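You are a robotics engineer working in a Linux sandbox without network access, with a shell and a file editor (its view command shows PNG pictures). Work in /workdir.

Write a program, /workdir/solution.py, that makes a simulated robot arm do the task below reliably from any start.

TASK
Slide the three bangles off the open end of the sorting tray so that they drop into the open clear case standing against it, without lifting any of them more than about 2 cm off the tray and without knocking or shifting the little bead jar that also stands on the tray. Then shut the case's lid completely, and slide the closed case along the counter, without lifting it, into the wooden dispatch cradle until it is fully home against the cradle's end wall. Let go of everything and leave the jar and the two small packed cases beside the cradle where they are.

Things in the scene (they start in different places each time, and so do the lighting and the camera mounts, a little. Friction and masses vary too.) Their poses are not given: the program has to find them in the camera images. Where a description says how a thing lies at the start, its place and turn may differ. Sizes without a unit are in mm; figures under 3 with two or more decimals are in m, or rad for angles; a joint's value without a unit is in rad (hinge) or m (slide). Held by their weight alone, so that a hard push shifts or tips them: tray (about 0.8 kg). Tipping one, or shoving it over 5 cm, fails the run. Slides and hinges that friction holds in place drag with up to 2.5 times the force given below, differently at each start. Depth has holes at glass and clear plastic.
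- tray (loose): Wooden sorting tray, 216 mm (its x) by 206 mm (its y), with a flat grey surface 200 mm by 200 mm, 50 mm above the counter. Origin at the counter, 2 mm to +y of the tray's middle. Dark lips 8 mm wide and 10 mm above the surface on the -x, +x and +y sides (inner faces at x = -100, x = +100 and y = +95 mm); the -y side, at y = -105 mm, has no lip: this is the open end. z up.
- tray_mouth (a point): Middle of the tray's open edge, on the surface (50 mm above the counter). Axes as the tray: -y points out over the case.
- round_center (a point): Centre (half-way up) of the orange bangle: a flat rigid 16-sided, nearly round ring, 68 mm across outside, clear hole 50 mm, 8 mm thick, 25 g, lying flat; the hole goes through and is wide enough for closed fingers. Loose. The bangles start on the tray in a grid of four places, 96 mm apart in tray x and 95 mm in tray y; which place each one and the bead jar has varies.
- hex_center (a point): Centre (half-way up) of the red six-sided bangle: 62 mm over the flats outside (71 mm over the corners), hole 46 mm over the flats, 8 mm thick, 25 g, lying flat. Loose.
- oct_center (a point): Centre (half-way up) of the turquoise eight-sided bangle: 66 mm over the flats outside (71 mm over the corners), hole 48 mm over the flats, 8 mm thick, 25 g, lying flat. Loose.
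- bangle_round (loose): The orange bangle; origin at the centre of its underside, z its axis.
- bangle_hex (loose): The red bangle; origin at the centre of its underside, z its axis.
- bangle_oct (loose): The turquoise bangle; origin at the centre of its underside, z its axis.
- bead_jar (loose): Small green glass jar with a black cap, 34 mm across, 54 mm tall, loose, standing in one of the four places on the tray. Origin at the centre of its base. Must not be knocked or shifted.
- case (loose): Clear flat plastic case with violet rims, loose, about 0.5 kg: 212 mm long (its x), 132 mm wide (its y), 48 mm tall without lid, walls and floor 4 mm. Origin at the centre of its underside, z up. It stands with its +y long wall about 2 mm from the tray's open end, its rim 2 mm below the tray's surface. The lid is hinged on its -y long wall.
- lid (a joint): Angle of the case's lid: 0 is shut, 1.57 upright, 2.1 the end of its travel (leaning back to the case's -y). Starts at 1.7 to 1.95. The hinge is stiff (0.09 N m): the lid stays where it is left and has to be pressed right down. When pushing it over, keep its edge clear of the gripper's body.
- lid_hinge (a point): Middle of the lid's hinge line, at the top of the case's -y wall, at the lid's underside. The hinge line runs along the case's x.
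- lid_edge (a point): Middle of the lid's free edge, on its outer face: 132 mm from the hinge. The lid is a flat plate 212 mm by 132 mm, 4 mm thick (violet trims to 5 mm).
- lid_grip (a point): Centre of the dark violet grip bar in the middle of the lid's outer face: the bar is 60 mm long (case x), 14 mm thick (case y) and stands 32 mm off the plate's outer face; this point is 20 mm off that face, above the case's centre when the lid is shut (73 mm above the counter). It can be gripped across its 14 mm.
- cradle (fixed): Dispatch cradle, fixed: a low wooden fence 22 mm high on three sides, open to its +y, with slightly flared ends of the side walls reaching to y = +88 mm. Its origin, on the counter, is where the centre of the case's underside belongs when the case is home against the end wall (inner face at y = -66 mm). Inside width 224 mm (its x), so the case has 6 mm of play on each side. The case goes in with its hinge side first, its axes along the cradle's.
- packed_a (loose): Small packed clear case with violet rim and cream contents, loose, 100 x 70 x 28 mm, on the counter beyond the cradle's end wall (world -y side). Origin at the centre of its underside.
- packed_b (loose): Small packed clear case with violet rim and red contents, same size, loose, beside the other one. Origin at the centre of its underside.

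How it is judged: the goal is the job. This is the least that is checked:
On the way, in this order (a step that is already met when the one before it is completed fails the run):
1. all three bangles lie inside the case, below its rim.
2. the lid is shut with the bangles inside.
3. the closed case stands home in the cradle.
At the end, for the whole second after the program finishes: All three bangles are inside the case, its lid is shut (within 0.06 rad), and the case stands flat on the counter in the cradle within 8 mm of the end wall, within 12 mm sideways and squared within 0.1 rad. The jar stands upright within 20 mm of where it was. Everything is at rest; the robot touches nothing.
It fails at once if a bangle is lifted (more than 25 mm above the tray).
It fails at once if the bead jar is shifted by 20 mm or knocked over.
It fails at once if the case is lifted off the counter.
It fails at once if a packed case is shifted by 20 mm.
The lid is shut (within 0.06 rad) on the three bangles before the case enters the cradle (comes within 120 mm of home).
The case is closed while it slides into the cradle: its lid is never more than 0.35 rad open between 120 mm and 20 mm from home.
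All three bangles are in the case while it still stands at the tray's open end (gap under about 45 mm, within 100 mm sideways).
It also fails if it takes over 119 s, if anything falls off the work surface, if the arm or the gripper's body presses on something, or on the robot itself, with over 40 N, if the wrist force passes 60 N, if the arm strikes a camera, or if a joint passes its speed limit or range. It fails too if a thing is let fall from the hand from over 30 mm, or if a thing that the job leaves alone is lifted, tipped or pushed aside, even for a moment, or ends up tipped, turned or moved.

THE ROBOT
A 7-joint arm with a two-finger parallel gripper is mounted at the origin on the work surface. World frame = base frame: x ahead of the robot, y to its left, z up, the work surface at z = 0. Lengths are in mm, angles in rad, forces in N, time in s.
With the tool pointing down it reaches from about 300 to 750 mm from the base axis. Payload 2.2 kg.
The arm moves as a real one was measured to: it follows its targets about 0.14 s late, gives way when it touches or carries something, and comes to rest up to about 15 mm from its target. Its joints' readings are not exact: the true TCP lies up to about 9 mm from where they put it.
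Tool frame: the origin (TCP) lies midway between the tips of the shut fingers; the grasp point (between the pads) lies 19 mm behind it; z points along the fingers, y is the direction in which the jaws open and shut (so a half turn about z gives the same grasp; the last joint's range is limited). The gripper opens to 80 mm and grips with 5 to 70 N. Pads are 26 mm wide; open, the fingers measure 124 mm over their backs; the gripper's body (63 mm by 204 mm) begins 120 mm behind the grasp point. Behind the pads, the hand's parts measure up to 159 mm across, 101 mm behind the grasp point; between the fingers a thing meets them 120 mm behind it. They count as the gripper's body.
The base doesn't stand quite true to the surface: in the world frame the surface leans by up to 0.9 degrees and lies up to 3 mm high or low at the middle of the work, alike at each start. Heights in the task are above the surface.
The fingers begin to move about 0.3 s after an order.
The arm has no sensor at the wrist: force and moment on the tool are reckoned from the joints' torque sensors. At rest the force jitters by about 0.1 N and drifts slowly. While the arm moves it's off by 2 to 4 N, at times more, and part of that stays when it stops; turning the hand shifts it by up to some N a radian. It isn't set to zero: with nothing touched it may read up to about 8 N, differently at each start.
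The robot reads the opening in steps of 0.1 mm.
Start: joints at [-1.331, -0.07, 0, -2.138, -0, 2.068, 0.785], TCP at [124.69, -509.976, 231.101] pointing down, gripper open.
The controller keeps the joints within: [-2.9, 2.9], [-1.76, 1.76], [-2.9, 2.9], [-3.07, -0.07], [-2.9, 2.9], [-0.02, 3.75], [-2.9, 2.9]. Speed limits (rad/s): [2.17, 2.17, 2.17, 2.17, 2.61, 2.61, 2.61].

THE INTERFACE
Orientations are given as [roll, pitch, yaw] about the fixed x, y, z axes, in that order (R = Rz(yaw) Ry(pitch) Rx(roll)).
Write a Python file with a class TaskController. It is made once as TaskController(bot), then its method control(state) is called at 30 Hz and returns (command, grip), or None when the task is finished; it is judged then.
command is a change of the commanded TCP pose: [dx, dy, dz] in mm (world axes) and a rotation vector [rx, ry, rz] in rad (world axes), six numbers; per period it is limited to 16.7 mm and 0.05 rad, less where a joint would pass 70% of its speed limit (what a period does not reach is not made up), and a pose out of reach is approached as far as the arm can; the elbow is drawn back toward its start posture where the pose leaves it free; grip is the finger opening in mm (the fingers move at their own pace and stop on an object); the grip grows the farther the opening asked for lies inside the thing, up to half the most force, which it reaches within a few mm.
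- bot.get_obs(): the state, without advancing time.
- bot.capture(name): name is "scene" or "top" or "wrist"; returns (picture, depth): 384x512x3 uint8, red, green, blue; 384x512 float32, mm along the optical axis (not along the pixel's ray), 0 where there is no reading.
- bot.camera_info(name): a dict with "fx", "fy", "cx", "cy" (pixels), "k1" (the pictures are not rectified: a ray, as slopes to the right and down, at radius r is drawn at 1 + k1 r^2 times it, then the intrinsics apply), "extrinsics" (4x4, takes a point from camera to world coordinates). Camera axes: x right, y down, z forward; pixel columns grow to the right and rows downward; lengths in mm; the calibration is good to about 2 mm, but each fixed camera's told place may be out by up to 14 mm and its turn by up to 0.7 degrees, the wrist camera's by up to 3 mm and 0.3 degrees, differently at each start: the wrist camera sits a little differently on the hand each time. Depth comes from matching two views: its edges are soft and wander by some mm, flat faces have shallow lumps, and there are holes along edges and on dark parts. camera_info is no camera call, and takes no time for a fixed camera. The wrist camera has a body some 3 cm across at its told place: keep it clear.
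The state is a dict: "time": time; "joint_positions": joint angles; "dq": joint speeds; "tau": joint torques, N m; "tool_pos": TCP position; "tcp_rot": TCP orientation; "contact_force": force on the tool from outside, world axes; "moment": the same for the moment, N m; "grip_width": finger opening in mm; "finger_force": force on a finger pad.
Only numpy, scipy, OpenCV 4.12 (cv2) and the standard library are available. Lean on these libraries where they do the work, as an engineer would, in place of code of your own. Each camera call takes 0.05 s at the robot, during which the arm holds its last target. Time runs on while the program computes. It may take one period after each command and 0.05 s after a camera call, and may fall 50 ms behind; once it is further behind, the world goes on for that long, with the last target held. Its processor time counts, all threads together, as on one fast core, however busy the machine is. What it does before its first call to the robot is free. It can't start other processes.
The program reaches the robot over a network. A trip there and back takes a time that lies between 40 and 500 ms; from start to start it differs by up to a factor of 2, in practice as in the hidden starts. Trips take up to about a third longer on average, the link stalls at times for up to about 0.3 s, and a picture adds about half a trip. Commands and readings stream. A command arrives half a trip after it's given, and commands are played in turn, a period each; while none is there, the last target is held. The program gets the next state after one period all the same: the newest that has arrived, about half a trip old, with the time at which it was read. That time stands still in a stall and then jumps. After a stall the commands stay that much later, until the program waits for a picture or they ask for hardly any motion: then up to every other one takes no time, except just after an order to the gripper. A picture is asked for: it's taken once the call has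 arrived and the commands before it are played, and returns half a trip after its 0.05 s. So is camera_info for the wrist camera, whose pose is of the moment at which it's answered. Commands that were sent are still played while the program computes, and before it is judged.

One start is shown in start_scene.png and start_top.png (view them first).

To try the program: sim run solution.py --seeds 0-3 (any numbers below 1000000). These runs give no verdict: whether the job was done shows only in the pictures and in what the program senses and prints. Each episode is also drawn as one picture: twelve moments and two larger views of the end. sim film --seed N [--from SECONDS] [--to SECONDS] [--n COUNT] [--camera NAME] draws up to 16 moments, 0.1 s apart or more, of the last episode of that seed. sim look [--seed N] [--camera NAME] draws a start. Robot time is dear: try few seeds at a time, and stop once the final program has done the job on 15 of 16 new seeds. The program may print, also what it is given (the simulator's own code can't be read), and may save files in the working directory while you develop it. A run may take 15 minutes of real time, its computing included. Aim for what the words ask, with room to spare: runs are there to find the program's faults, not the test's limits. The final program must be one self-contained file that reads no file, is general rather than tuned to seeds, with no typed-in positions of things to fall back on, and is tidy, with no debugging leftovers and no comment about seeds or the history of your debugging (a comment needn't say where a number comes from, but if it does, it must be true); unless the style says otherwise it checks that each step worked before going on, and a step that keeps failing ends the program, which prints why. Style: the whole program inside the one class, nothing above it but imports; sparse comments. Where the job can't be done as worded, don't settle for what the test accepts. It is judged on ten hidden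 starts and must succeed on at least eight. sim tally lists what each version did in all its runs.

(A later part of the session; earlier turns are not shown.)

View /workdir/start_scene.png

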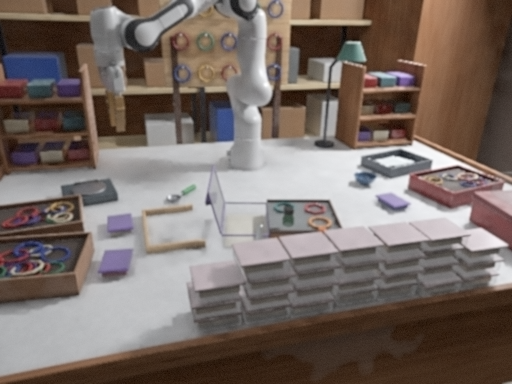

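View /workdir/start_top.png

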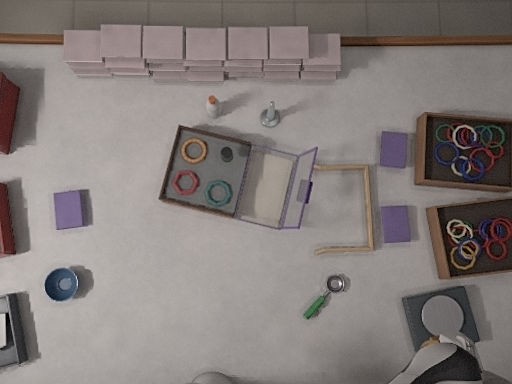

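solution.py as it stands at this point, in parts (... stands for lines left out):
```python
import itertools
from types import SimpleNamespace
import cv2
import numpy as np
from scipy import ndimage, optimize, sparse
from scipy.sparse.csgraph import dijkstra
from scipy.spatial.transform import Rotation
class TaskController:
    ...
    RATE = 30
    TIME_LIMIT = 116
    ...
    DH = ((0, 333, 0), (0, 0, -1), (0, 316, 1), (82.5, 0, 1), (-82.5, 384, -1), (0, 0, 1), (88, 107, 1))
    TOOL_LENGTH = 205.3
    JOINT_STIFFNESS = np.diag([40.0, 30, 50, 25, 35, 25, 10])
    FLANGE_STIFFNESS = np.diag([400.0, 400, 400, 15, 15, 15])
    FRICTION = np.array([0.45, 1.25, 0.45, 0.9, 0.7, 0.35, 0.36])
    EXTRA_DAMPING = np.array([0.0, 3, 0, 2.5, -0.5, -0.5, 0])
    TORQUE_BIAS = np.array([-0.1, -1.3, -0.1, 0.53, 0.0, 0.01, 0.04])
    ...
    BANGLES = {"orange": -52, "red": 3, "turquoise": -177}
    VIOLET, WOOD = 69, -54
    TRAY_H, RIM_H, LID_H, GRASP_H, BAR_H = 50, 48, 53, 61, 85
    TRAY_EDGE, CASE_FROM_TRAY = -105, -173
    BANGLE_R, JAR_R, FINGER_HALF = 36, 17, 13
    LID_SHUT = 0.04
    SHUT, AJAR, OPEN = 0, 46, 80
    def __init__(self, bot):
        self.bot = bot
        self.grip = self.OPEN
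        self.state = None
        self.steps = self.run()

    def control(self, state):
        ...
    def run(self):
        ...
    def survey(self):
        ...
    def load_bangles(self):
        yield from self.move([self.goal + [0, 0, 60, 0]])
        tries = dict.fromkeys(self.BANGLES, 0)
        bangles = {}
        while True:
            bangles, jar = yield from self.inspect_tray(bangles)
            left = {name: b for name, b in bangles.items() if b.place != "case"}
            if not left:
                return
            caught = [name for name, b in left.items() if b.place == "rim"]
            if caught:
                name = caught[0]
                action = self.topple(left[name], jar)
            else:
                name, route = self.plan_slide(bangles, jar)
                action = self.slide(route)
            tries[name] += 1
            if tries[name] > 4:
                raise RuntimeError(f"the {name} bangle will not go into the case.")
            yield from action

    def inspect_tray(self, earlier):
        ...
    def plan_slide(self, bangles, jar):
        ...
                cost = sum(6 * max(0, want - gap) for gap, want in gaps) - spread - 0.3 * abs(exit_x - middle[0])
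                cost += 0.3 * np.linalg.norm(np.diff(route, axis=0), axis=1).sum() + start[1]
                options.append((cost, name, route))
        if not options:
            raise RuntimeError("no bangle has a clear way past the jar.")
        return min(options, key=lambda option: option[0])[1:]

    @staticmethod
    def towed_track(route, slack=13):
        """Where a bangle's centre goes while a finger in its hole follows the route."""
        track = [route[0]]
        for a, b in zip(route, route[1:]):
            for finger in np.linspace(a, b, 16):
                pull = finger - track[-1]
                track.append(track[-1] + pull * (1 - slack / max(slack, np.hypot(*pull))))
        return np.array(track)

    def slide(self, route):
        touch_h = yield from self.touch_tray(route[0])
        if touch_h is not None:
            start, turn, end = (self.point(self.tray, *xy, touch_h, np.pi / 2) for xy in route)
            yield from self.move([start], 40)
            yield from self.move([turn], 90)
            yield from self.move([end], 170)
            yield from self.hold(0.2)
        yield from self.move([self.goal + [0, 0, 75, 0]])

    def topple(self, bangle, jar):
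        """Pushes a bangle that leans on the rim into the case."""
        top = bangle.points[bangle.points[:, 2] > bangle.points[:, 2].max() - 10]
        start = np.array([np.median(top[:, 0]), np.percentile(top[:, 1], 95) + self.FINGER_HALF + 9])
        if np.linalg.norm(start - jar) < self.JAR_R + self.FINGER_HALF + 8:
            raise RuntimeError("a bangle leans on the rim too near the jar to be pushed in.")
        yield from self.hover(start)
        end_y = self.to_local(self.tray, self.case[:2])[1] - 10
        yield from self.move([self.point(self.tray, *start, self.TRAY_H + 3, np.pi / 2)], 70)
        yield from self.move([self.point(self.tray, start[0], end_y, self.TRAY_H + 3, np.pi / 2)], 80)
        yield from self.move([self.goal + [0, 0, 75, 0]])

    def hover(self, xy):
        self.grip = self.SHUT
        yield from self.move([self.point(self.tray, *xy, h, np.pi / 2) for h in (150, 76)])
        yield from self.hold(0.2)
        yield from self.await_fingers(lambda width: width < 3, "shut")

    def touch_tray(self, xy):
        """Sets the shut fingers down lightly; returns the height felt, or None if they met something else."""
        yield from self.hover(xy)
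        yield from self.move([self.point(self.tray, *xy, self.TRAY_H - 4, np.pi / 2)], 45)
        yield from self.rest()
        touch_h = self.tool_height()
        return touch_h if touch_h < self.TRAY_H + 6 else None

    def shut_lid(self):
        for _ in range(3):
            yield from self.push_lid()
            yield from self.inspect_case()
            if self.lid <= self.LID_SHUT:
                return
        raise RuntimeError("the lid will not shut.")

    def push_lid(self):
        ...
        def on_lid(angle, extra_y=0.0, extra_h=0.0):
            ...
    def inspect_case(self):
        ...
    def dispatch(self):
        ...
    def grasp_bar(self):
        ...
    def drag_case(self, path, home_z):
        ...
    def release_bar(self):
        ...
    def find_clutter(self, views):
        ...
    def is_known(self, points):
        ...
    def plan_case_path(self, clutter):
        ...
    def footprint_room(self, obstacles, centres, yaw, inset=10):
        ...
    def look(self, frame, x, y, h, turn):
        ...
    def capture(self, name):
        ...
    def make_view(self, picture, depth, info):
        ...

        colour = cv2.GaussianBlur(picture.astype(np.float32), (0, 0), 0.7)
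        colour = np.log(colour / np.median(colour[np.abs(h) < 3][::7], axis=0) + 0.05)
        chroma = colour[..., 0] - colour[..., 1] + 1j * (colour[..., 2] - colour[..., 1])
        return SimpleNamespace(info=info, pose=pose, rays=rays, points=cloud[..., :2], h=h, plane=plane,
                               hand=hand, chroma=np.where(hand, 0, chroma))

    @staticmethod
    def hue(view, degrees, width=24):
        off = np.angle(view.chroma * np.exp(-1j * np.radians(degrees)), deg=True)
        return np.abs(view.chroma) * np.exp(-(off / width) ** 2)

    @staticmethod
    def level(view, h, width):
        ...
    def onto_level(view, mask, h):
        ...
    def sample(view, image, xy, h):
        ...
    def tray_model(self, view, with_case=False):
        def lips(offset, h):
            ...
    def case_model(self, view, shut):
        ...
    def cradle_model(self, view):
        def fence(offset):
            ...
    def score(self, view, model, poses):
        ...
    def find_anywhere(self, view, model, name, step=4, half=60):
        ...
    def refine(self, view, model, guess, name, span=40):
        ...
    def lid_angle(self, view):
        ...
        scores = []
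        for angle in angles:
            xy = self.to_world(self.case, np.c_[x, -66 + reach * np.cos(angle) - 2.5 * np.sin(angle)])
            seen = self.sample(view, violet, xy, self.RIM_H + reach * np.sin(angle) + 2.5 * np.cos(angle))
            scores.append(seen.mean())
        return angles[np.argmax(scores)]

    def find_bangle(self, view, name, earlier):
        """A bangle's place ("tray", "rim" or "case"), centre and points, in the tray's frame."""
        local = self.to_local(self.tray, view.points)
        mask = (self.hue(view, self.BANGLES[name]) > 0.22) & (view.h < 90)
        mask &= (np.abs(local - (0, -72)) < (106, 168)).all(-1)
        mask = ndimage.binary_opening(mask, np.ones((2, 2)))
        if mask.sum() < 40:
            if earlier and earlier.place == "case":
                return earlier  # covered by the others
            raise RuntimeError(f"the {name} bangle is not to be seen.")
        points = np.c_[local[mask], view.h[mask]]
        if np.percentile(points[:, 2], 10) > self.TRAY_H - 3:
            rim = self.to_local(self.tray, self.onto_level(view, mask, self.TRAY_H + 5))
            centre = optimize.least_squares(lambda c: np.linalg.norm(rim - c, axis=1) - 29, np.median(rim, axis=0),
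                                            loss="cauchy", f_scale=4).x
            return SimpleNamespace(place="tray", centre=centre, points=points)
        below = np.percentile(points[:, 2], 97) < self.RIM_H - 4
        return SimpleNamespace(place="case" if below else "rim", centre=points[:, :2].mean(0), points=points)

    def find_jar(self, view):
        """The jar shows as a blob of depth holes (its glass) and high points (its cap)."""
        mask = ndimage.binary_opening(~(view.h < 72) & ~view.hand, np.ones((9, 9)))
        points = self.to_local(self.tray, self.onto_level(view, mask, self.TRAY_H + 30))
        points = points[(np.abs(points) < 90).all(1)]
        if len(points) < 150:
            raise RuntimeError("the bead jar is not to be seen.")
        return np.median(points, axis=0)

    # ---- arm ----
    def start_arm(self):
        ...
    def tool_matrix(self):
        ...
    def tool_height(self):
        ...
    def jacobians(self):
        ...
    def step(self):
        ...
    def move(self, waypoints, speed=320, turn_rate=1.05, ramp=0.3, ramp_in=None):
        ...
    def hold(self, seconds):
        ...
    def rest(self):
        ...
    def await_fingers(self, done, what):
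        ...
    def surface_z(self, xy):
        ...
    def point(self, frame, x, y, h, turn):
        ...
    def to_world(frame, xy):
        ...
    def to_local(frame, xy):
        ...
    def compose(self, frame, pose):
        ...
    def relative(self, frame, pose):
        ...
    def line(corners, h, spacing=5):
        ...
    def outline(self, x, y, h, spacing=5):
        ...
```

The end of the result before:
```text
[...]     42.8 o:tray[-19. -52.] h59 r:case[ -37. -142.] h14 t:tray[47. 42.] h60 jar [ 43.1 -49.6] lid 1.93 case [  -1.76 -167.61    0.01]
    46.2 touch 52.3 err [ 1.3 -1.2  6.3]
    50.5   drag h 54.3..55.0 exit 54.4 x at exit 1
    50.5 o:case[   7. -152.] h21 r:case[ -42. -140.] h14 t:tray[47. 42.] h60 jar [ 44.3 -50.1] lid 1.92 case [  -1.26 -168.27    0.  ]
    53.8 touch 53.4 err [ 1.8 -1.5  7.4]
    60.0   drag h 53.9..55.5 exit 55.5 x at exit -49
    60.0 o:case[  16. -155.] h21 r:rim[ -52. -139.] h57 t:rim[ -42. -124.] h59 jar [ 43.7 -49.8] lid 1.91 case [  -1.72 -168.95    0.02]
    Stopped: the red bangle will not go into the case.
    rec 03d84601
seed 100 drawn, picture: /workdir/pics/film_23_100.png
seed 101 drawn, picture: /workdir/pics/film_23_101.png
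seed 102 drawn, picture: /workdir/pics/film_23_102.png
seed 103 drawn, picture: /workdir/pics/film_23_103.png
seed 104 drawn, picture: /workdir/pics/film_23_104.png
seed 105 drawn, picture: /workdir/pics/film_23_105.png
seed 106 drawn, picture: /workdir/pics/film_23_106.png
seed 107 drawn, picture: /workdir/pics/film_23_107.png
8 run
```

```bash
cd /workdir && python3 dev/v.py 0474dd15 1,3; cp m.png m4.png; python3 dev/v.py 03d84601 2,3,6,7; sim film --seed 107 --from 16.5 --to 24 --n 16 --camera wrist
```

View /workdir/m4.png

View /workdir/m.png

```text
picture: /workdir/pics/part_2_107.png
```

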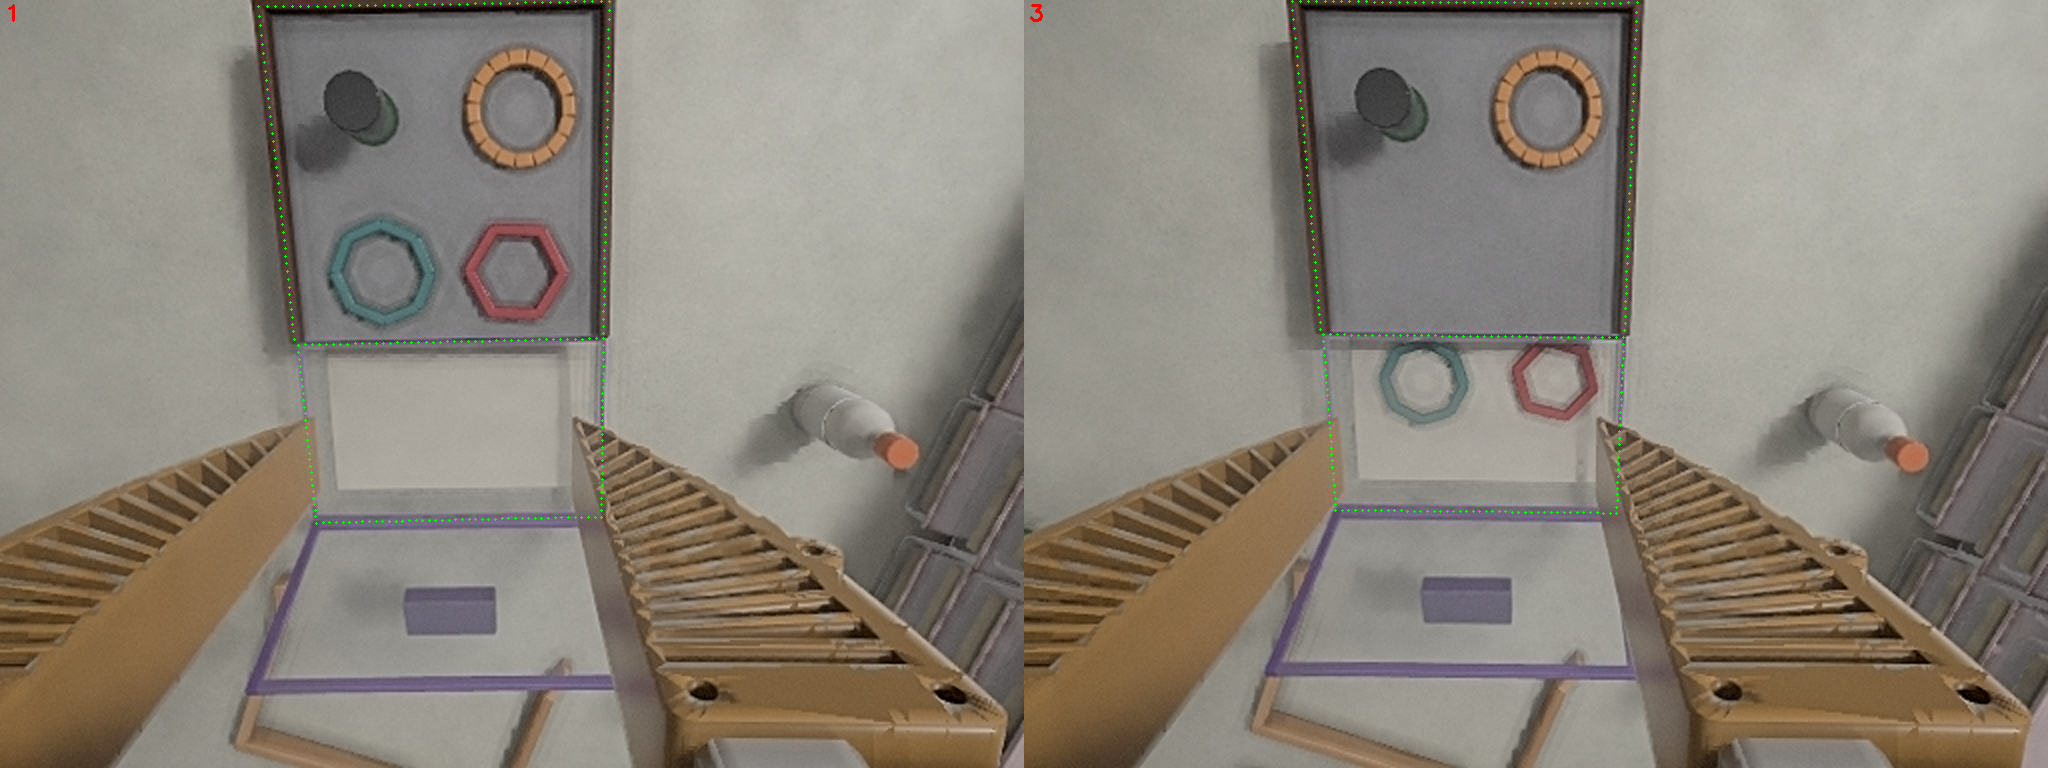

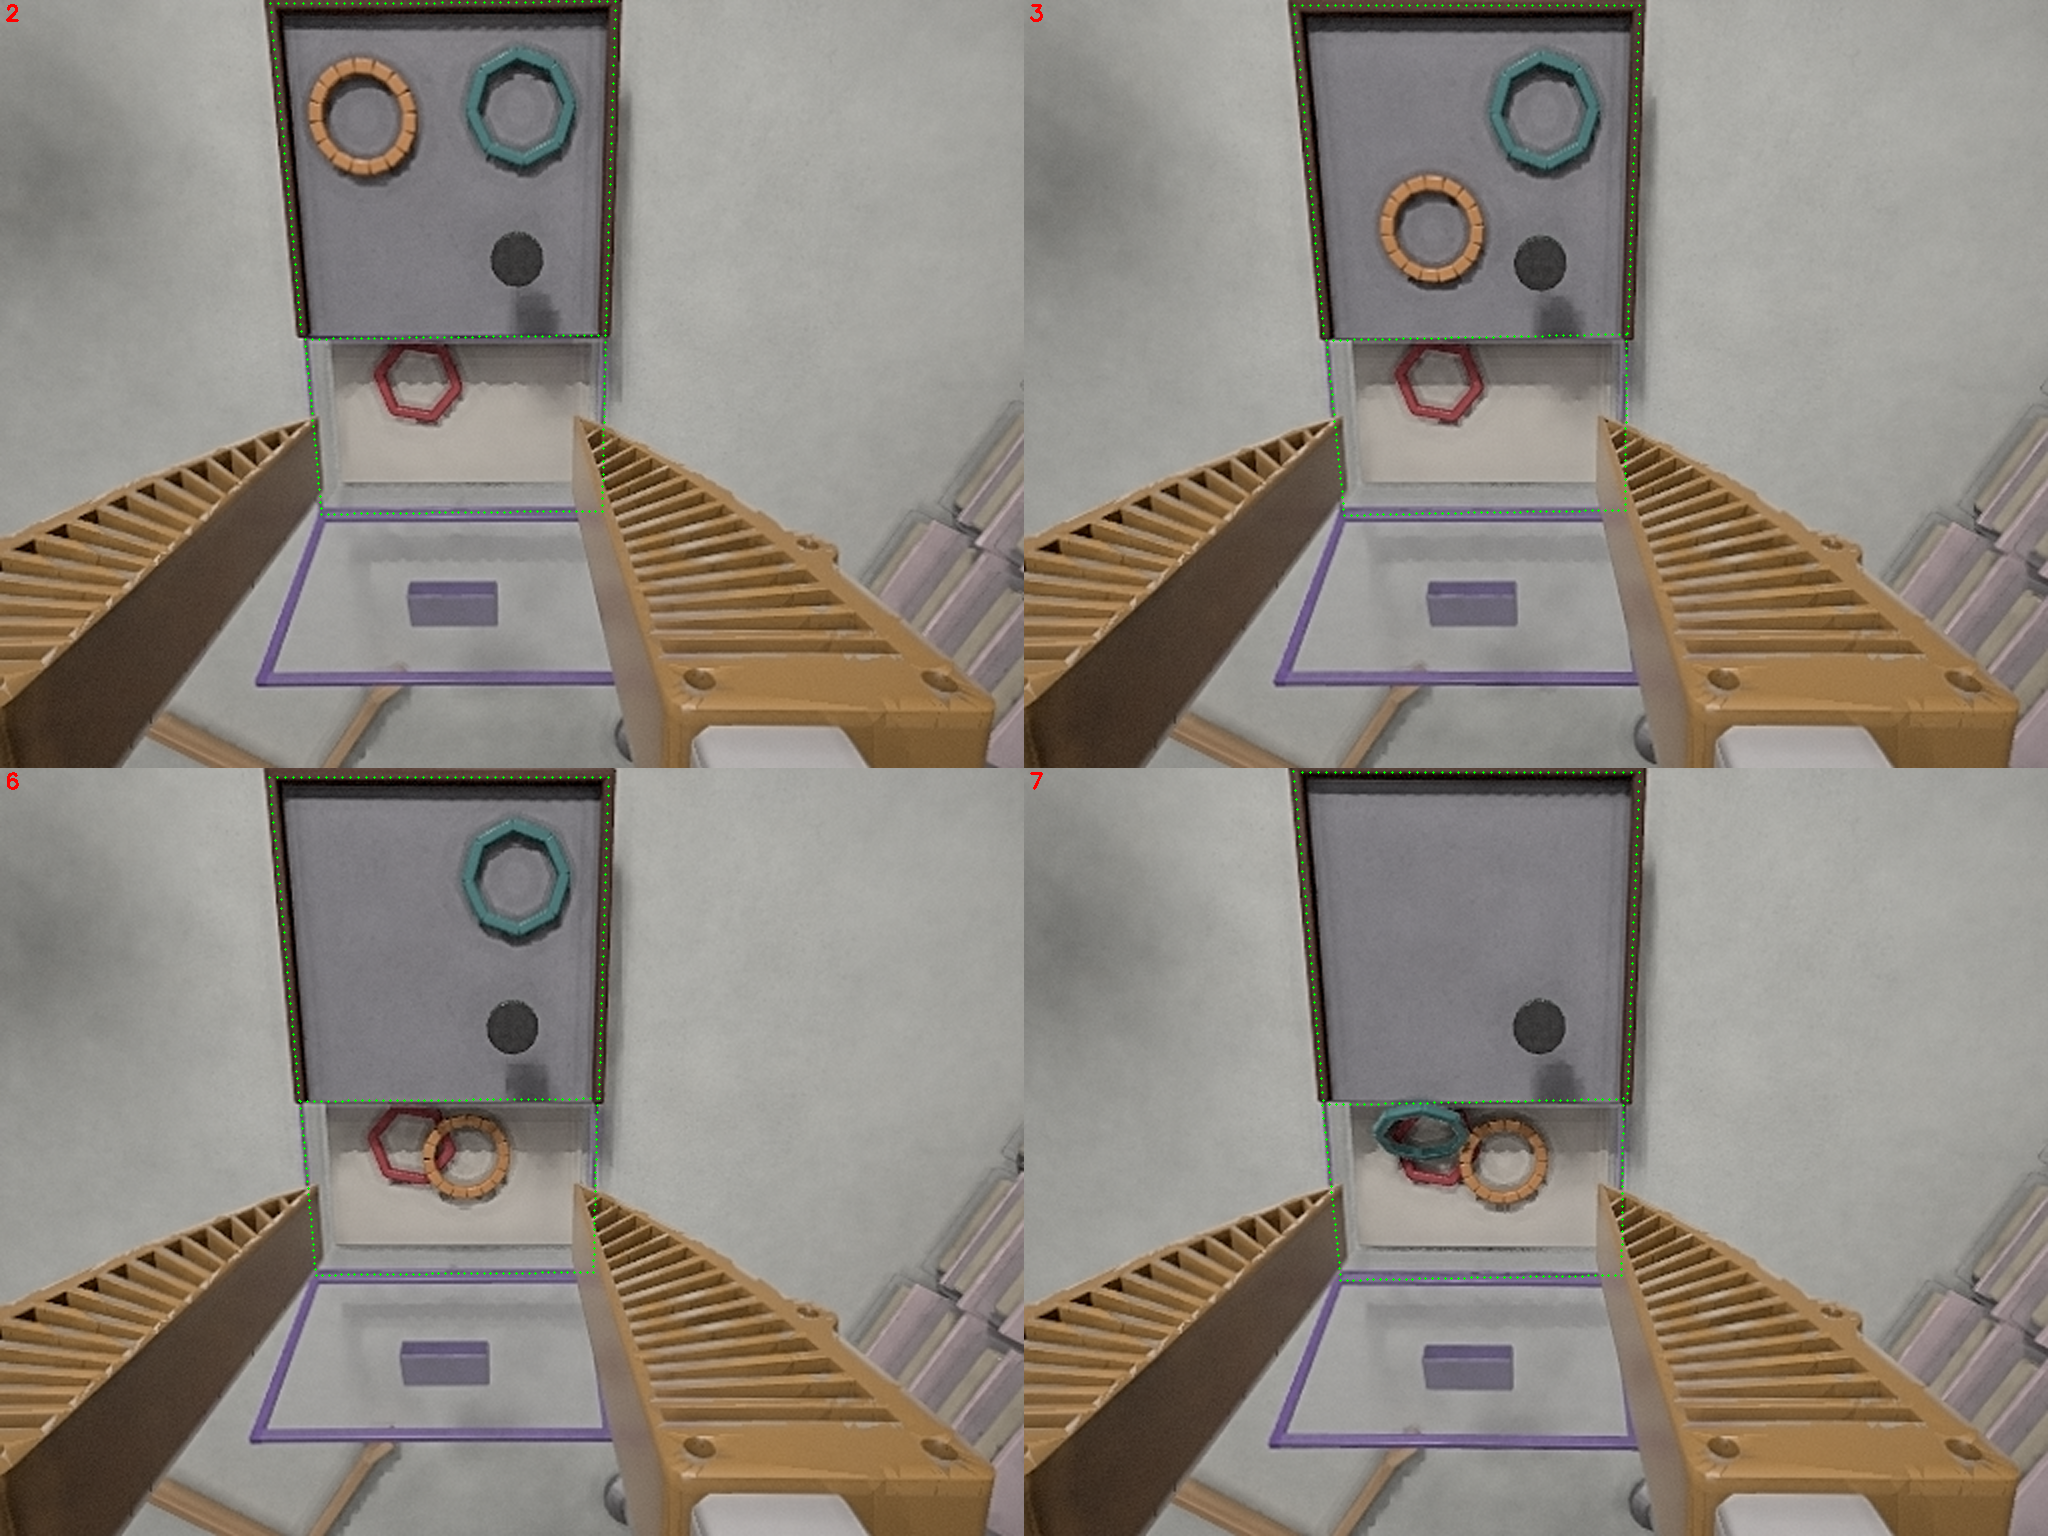

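```bash
cd /workdir && python3 - <<'E'
s=open('solution.py').read()
def rep(a,b):
    global s
    assert s.count(a)==1,a
    s=s.replace(a,b)
def between(a,b,new):
    global s
    i=s.index(a);j=s.index(b,i);s=s[:i]+new+s[j:]
between("    def find_bangle","    def find_jar",'''    def find_bangle(self, view, name, earlier):
        """A bangle's place ("tray", "rim" or "case"), centre and points, in the tray's frame."""
        local = self.to_local(self.tray, view.points)
        between_lips = (np.abs(local - (0, -12)) < (93, 100)).all(-1)
        over_case = (np.abs(self.to_local(self.case, view.points)) < (101, 62)).all(-1) & (local[..., 1] < -112)
        tint = self.hue(view, self.BANGLES[name]) * ((between_lips | over_case) & (view.h < 90))
        strong = tint >= np.partition(tint, -40, axis=None)[-40]
        mask = ndimage.binary_opening(tint > max(0.08, 0.45 * tint[strong].min()), np.ones((2, 2)))
        mask &= np.linalg.norm(local - np.median(local[strong], axis=0), axis=-1) < 2 * self.BANGLE_R
        if mask.sum() < 40:
            if earlier and earlier.place == "case":
                return earlier  # covered by the others
            raise RuntimeError(f"the {name} bangle is not to be seen.")
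        points = np.c_[local[mask], view.h[mask]]
        low, top = np.percentile(points[:, 2], (10, 97))
        place = "tray" if low > self.TRAY_H - 3 else "case" if top < self.RIM_H - 3 else "rim"
        centre = points[:, :2].mean(0)
        if place == "tray":
            ring = self.to_local(self.tray, self.onto_level(view, mask, self.TRAY_H + 5))
            centre = optimize.least_squares(lambda c: np.linalg.norm(ring - c, axis=1) - 29, centre,
                                            loss="cauchy", f_scale=4).x
        return SimpleNamespace(place=place, centre=centre, points=points, top=top)

''')
between("    def slide(","    def hover",'''    def slide(self, route):
        if (yield from self.touch_tray(route[0])):
            start, turn, end = (self.over_tray(xy, self.TRAY_H + self.felt) for xy in route)
            yield from self.move([start], 40)
            yield from self.move([turn], 90)
            # A brisk exit makes it less likely that the bangle is left leaning on the rim.
            yield from self.move([end], 270, ramp=0.2, ramp_in=0.45)
            yield from self.hold(0.2)
        yield from self.move([self.goal + [0, 0, 75, 0]])

    def topple(self, bangle, jar):
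        """Lays down a leaning bangle: from behind if it stands above the tray, else by pressing on its top."""
        x, y = np.median(bangle.points[bangle.points[:, 2] > bangle.top - 6, :2], axis=0)
        case_y = self.to_local(self.tray, self.case[:2])[1]
        x, h = np.clip(x, -85, 85), self.TRAY_H + 1
        if bangle.top > self.TRAY_H + 4:
            y = np.clip(y + self.FINGER_HALF + 16, case_y, self.TRAY_EDGE + 25)
        else:
            y, h = np.clip(y, case_y - 30, case_y + 45), bangle.top - 9
        if np.linalg.norm((x, y) - jar) < self.JAR_R + self.FINGER_HALF + 8:
            raise RuntimeError("a bangle leans on the rim too near the jar to be pushed in.")
        yield from self.hover((x, y))
        yield from self.move([self.over_tray((x, y), h + self.felt)], 70)
        yield from self.move([self.over_tray((x, case_y - 15), h + self.felt)], 80)
        yield from self.move([self.goal + [0, 0, 80, 0]])

''')
between("    def hover","    def shut_lid",'''    def hover(self, xy):
        self.grip = self.SHUT
        yield from self.move([self.over_tray(xy, 150), self.over_tray(xy, 80)])
        yield from self.hold(0.2)
        yield from self.await_fingers(lambda width: width < 3, "shut")

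    def touch_tray(self, xy):
        """Sets the shut fingers down lightly to feel the tray's height; false if they met something else."""
        yield from self.hover(xy)
        yield from self.move([self.over_tray(xy, self.TRAY_H - 4)], 45)
        yield from self.rest()
        felt = self.tool_height() - self.TRAY_H
        if felt < 6.5:
            self.felt = felt
        return felt < 6.5

''')
rep('''    @staticmethod
    def to_world''','''    def over_tray(self, xy, h):
        """Waypoint in the tray's frame, with the hand's narrow side to the lid and the camera away from it."""
        return self.point(self.tray, *xy, h, np.pi / 2)

    @staticmethod
    def to_world''')
rep("        self.state = None\n","        self.felt = 0.0  # how much higher the tray feels than it looks\n        self.state = None\n")
rep("if tries[name] > 4:","if tries[name] > 5:")
rep('''                name = caught[0]
''','''                name = max(caught, key=lambda name: left[name].top)
''')
open('solution.py','w').write(s)
E
cat > dev/h.py <<'E'
import pickle,sys,glob;sys.path.insert(0,'.')
from solution import *
c=TaskController(None);ims=[]
for f in sorted(glob.glob('dev/rec/0*.pkl')):
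    log,caps,fits,paths=pickle.load(open(f,'rb'));prev={}
    for a,b in zip(fits,fits[1:]):
        if a[1]=='tray' and b[1]=='case' and a[0]==b[0]:
            v=c.make_view(*caps[a[0]]);c.tray,c.case=a[2],b[2];o=[]
            im=caps[a[0]][0][...,::-1].copy();R,C=np.indices(v.h.shape).astype(float)
            for n,col in zip(c.BANGLES,[(0,255,255),(255,0,255),(0,255,0)]):
                try:
                    r=prev[n]=c.find_bangle(v,n,prev.get(n));o.append('%s %-4s %4.0f %4.0f top%3.0f n%4d ext%3.0f'%(n[0],r.place,*r.centre,r.top,len(r.points),np.ptp(r.points[:,:2],axis=0).max()))
                except RuntimeError as e:o.append(str(e))
            print(f[8:16],a[0],' | '.join(o))
E
python3 dev/h.py
```

```text
03d84601 1 o tray  -53   33 top 59 n1173 ext 67 | r tray  -42  -61 top 59 n1107 ext 70 | t tray   47   40 top 59 n1131 ext 70
03d84601 2 o tray  -53   35 top 60 n1111 ext 67 | r case  -34 -148 top 13 n 656 ext 67 | t tray   47   41 top 59 n1068 ext 69
03d84601 3 o tray  -27  -33 top 59 n1049 ext 68 | r case  -35 -147 top 13 n 672 ext 69 | t tray   47   40 top 60 n1070 ext 69
03d84601 4 o tray  -27  -32 top 60 n1049 ext 69 | r case  -34 -147 top 13 n 654 ext 68 | t tray   47   40 top 60 n1043 ext 68
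03d84601 5 o tray  -19  -52 top 59 n1019 ext 68 | r case  -36 -144 top 13 n 652 ext 67 | t tray   47   43 top 59 n1050 ext 68
03d84601 6 o case    7 -152 top 21 n 828 ext 69 | r case  -40 -144 top 13 n 534 ext 67 | t tray   47   42 top 60 n1019 ext 69
03d84601 7 o case   16 -154 top 21 n 838 ext 72 | r case  -48 -158 top 14 n 292 ext 54 | t rim   -43 -126 top 59 n 479 ext 61
040fa9cd 1 o tray  -50   38 top 59 n1060 ext 67 | r tray   52   37 top 59 n1144 ext 68 | t tray   51  -53 top 59 n 837 ext 68
040fa9cd 2 o tray  -50   37 top 59 n1070 ext 68 | r tray   52   36 top 59 n1138 ext 68 | t case   68 -153 top 13 n 594 ext 68
040fa9cd 3 o tray  -50   36 top 59 n1096 ext 68 | r case  -12 -156 top 13 n 707 ext 69 | t case   67 -154 top 13 n 592 ext 66
040fa9cd 4 o case   33 -159 top 21 n 807 ext 70 | r case  -15 -158 top 13 n 591 ext 69 | t case   71 -154 top 13 n 429 ext 66
0411cef9 1 o tray   51  -58 top 59 n1186 ext 71 | r tray   43   38 top 59 n1194 ext 70 | t tray  -53   48 top 60 n1196 ext 70
0411cef9 2 o case   55 -147 top 13 n 780 ext 69 | r tray   43   38 top 59 n1185 ext 69 | t tray  -54   48 top 59 n1182 ext 69
0411cef9 3 o case   63 -154 top 13 n 688 ext 68 | r rim    20 -136 top 55 n 649 ext 66 | t tray  -54   45 top 60 n1185 ext 70
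0411cef9 4 o case   59 -151 top 13 n 699 ext 69 | r case   14 -148 top 23 n 625 ext 68 | t tray  -53   47 top 60 n1186 ext 70
0411cef9 5 o case   64 -151 top 13 n 626 ext 72 | r case   22 -148 top 23 n 288 ext 65 | t case   23 -148 top 31 n 504 ext 66
04220855 1 o tray  -43   45 top 59 n1187 ext 68 | r tray   46  -49 top 59 n1100 ext 70 | t tray   51   38 top 59 n1139 ext 68
04220855 2 o tray  -42   46 top 59 n1143 ext 68 | r case   57 -149 top 13 n 666 ext 67 | t tray   52   38 top 59 n1100 ext 68
04220855 3 o tray  -43   45 top 59 n1180 ext 69 | r case   61 -148 top 13 n 568 ext 65 | t case   18 -156 top 22 n 651 ext 71
04220855 4 o case   48 -158 top 33 n 890 ext 73 | r case   62 -143 top 14 n 385 ext 66 | t case   15 -155 top 22 n 502 ext 68
0435ef8c 1 o tray   49  -51 top 59 n1097 ext 69 | r tray   44   41 top 59 n1178 ext 69 | t tray  -53  -56 top 59 n1044 ext 69
0435ef8c 2 o tray   49  -53 top 59 n1129 ext 69 | r tray   44   39 top 59 n1212 ext 70 | t case  -52 -160 top 13 n 649 ext 70
0435ef8c 3 o case   52 -155 top 13 n 745 ext 70 | r tray   44   39 top 59 n1154 ext 69 | t case  -52 -159 top 13 n 649 ext 69
0435ef8c 4 o case   58 -157 top 13 n 619 ext 70 | r case    7 -147 top 21 n 739 ext 68 | t case  -59 -160 top 13 n 585 ext 70
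043d9ff2 1 o tray   51   48 top 59 n1281 ext 69 | r tray  -44   40 top 59 n1093 ext 67 | t tray  -25  -60 top 59 n1018 ext 68
043d9ff2 2 o tray   51   51 top 59 n1349 ext 69 | r tray  -44   43 top 59 n1166 ext 67 | t case  -39 -147 top 13 n 577 ext 66
043d9ff2 3 o tray   51   51 top 59 n1354 ext 70 | r case    0 -147 top 23 n 701 ext 68 | t case  -44 -147 top 13 n 463 ext 66
043d9ff2 4 o case  -29 -150 top 33 n 921 ext 74 | r case    4 -146 top 22 n 563 ext 67 | t case  -53 -136 top 13 n 122 ext 60
04463958 1 o tray   53  -49 top 59 n1121 ext 70 | r tray   48   35 top 59 n1128 ext 69 | t tray  -54   46 top 59 n1272 ext 70
04463958 2 o case   58 -151 top 13 n 681 ext 70 | r tray   48   35 top 59 n1134 ext 69 | t tray  -54   46 top 59 n1265 ext 71
04463958 3 o case   59 -151 top 13 n 707 ext 68 | r case   -5 -148 top 20 n 683 ext 66 | t tray  -54   47 top 59 n1308 ext 71
04463958 4 o case   60 -148 top 13 n 544 ext 69 | r case  -14 -148 top 13 n 495 ext 64 | t case   43 -150 top 21 n 489 ext 68
045e0860 1 o tray   46  -54 top 59 n1158 ext 71 | r tray  -49   41 top 59 n1178 ext 70 | t tray   54   41 top 59 n1191 ext 68
045e0860 2 o case   58 -158 top 13 n 872 ext 70 | r tray  -49   41 top 59 n1217 ext 70 | t tray   54   42 top 59 n1240 ext 69
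045e0860 3 o case   62 -157 top 13 n 744 ext 72 | r tray  -49   43 top 59 n1244 ext 69 | t case   15 -158 top 22 n 597 ext 69
045e0860 4 o case   69 -149 top 14 n 253 ext 64 | r case   50 -158 top 31 n 741 ext 67 | t case   10 -158 top 22 n 490 ext 69
0465cea3 1 o tray  -49  -59 top 59 n1162 ext 71 | r tray   48   40 top 59 n1196 ext 70 | t tray   50  -58 top 59 n1105 ext 70
0465cea3 2 o case  -47 -148 top 13 n 790 ext 70 | r tray   48   41 top 59 n1219 ext 68 | t tray   50  -57 top 59 n1143 ext 70
0465cea3 3 o case  -48 -150 top 13 n 789 ext 71 | r tray   48   39 top 59 n1181 ext 69 | t case   55 -152 top 13 n 513 ext 64
0465cea3 4 o case  -46 -148 top 13 n 780 ext 68 | r case   25 -150 top 24 n 718 ext 69 | t case   63 -151 top 13 n 387 ext 64
046db7cf 1 o tray  -46   43 top 59 n1282 ext 68 | r tray   55   42 top 59 n1305 ext 69 | t tray  -32  -57 top 59 n1034 ext 69
046db7cf 2 o tray  -46   44 top 60 n1254 ext 68 | r tray   54   42 top 59 n1269 ext 68 | t case  -50 -152 top 13 n 611 ext 70
046db7cf 3 o case   -4 -154 top 22 n 878 ext 71 | r tray   54   39 top 59 n1230 ext 69 | t case  -58 -156 top 13 n 442 ext 69
046db7cf 4 o case    0 -164 top 21 n 690 ext 71 | r rim   -29 -136 top 57 n 739 ext 69 | t case  -68 -168 top 13 n 260 ext 53
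046db7cf 5 o case   -1 -160 top 21 n 729 ext 70 | r case  -28 -147 top 33 n 707 ext 71 | t case  -67 -157 top 13 n 277 ext 69
0474dd15 1 o tray   50   41 top 59 n1119 ext 68 | r tray   46  -58 top 59 n1022 ext 68 | t tray  -43  -57 top 60 n 899 ext 70
0474dd15 2 o tray   50   39 top 60 n1078 ext 67 | r case   56 -149 top 13 n 613 ext 67 | t tray  -44  -58 top 59 n 857 ext 68
0474dd15 3 o tray   50   40 top 60 n1074 ext 67 | r case   58 -149 top 13 n 619 ext 66 | t case  -39 -136 top 13 n 308 ext 67
04783960 1 o tray  -49  -60 top 59 n1078 ext 69 | r tray  -51   52 top 59 n1255 ext 69 | t tray   46   49 top 59 n1108 ext 67
04783960 2 o case  -42 -148 top 13 n 729 ext 68 | r tray  -51   54 top 59 n1212 ext 67 | t tray   46   51 top 59 n1100 ext 69
04783960 3 o case  -45 -149 top 13 n 609 ext 70 | r case  -13 -145 top 25 n 658 ext 72 | t tray   46   50 top 59 n1080 ext 70
04783960 4 o case  -39 -142 top 18 n 196 ext 62 | r case   -7 -144 top 21 n 595 ext 73 | t case  -46 -147 top 31 n 508 ext 68
047e3eb0 1 o tray  -50  -51 top 59 n1134 ext 69 | r tray   46   38 top 59 n1276 ext 68 | t tray   50  -50 top 59 n1051 ext 68
047e3eb0 2 o case  -41 -153 top 13 n 840 ext 70 | r tray   46   39 top 59 n1187 ext 68 | t tray   49  -49 top 59 n1000 ext 68
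047e3eb0 3 o case  -40 -154 top 13 n 830 ext 69 | r tray   47   38 top 59 n1159 ext 69 | t case   50 -152 top 13 n 487 ext 65
047e3eb0 4 o case  -43 -154 top 13 n 784 ext 70 | r case   23 -148 top 21 n 722 ext 69 | t case   55 -153 top 13 n 344 ext 65
048aef58 1 o tray  -48   35 top 59 n1163 ext 67 | r tray  -51  -49 top 59 n1024 ext 69 | t tray   49  -47 top 59 n1040 ext 70
048aef58 2 o tray  -48   36 top 59 n1124 ext 68 | r tray  -50  -48 top 59 n 990 ext 69 | t case   61 -146 top 13 n 528 ext 68
048aef58 3 o tray  -48   36 top 59 n1165 ext 68 | r case  -53 -148 top 13 n 660 ext 67 | t case   61 -143 top 13 n 511 ext 67
048aef58 4 o case   -8 -149 top 22 n 740 ext 69 | r case  -56 -151 top 13 n 549 ext 67 | t case   62 -145 top 13 n 514 ext 66
048ee240 1 o tray   45   34 top 59 n1150 ext 67 | r tray   51  -57 top 59 n1068 ext 69 | t tray  -49   46 top 59 n1087 ext 67
048ee240 2 o tray   45   35 top 59 n1147 ext 67 | r case   41 -150 top 13 n 646 ext 67 | t tray  -49   47 top 59 n1086 ext 66
048ee240 3 o case   25 -156 top 21 n 772 ext 73 | r case   42 -150 top 13 n 450 ext 68 | t tray  -49   47 top 59 n1106 ext 67
048ee240 4 o case   23 -157 top 21 n 685 ext 72 | r case   44 -151 top 13 n 350 ext 68 | t case   57 -152 top 36 n 474 ext 65
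04906e4b 1 o tray  -45   32 top 59 n1220 ext 69 | r tray   52   40 top 59 n1160 ext 69 | t tray   37  -48 top 59 n1045 ext 69
04906e4b 2 o tray  -45   32 top 59 n1223 ext 68 | r tray   52   40 top 59 n1145 ext 69 | t case   49 -152 top 13 n 632 ext 67
04906e4b 3 o tray  -45   31 top 59 n1206 ext 68 | r case    6 -165 top 21 n 723 ext 70 | t case   56 -149 top 13 n 485 ext 66
04906e4b 4 o case   30 -161 top 32 n 902 ext 74 | r case    3 -163 top 21 n 563 ext 71 | t case   58 -140 top 13 n 362 ext 66
049be9d3 1 o tray  -50  -53 top 59 n1178 ext 71 | r tray  -50   46 top 59 n1344 ext 71 | t tray   50  -42 top 59 n1013 ext 68
049be9d3 2 o case  -56 -153 top 13 n 887 ext 71 | r tray  -50   46 top 59 n1388 ext 70 | t tray   50  -43 top 59 n1049 ext 68
049be9d3 3 o case  -57 -153 top 13 n 871 ext 71 | r tray  -50   45 top 59 n1351 ext 70 | t case   49 -149 top 13 n 574 ext 67
049be9d3 4 o case  -59 -153 top 13 n 753 ext 71 | r case  -21 -147 top 23 n 731 ext 72 | t case   49 -149 top 13 n 565 ext 67
049f5b96 1 o tray  -47   36 top 59 n1304 ext 69 | r tray   49  -49 top 59 n1042 ext 68 | t tray  -53  -51 top 59 n1132 ext 71
049f5b96 2 o tray  -46   37 top 59 n1312 ext 70 | r tray   49  -48 top 59 n1055 ext 68 | t case  -49 -152 top 13 n 553 ext 66
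049f5b96 3 o tray  -46   37 top 59 n1278 ext 71 | r case   52 -147 top 13 n 599 ext 68 | t case  -50 -151 top 13 n 538 ext 68
049f5b96 4 o case  -17 -154 top 23 n 862 ext 72 | r case   52 -146 top 13 n 579 ext 68 | t case  -56 -149 top 13 n 430 ext 66
```

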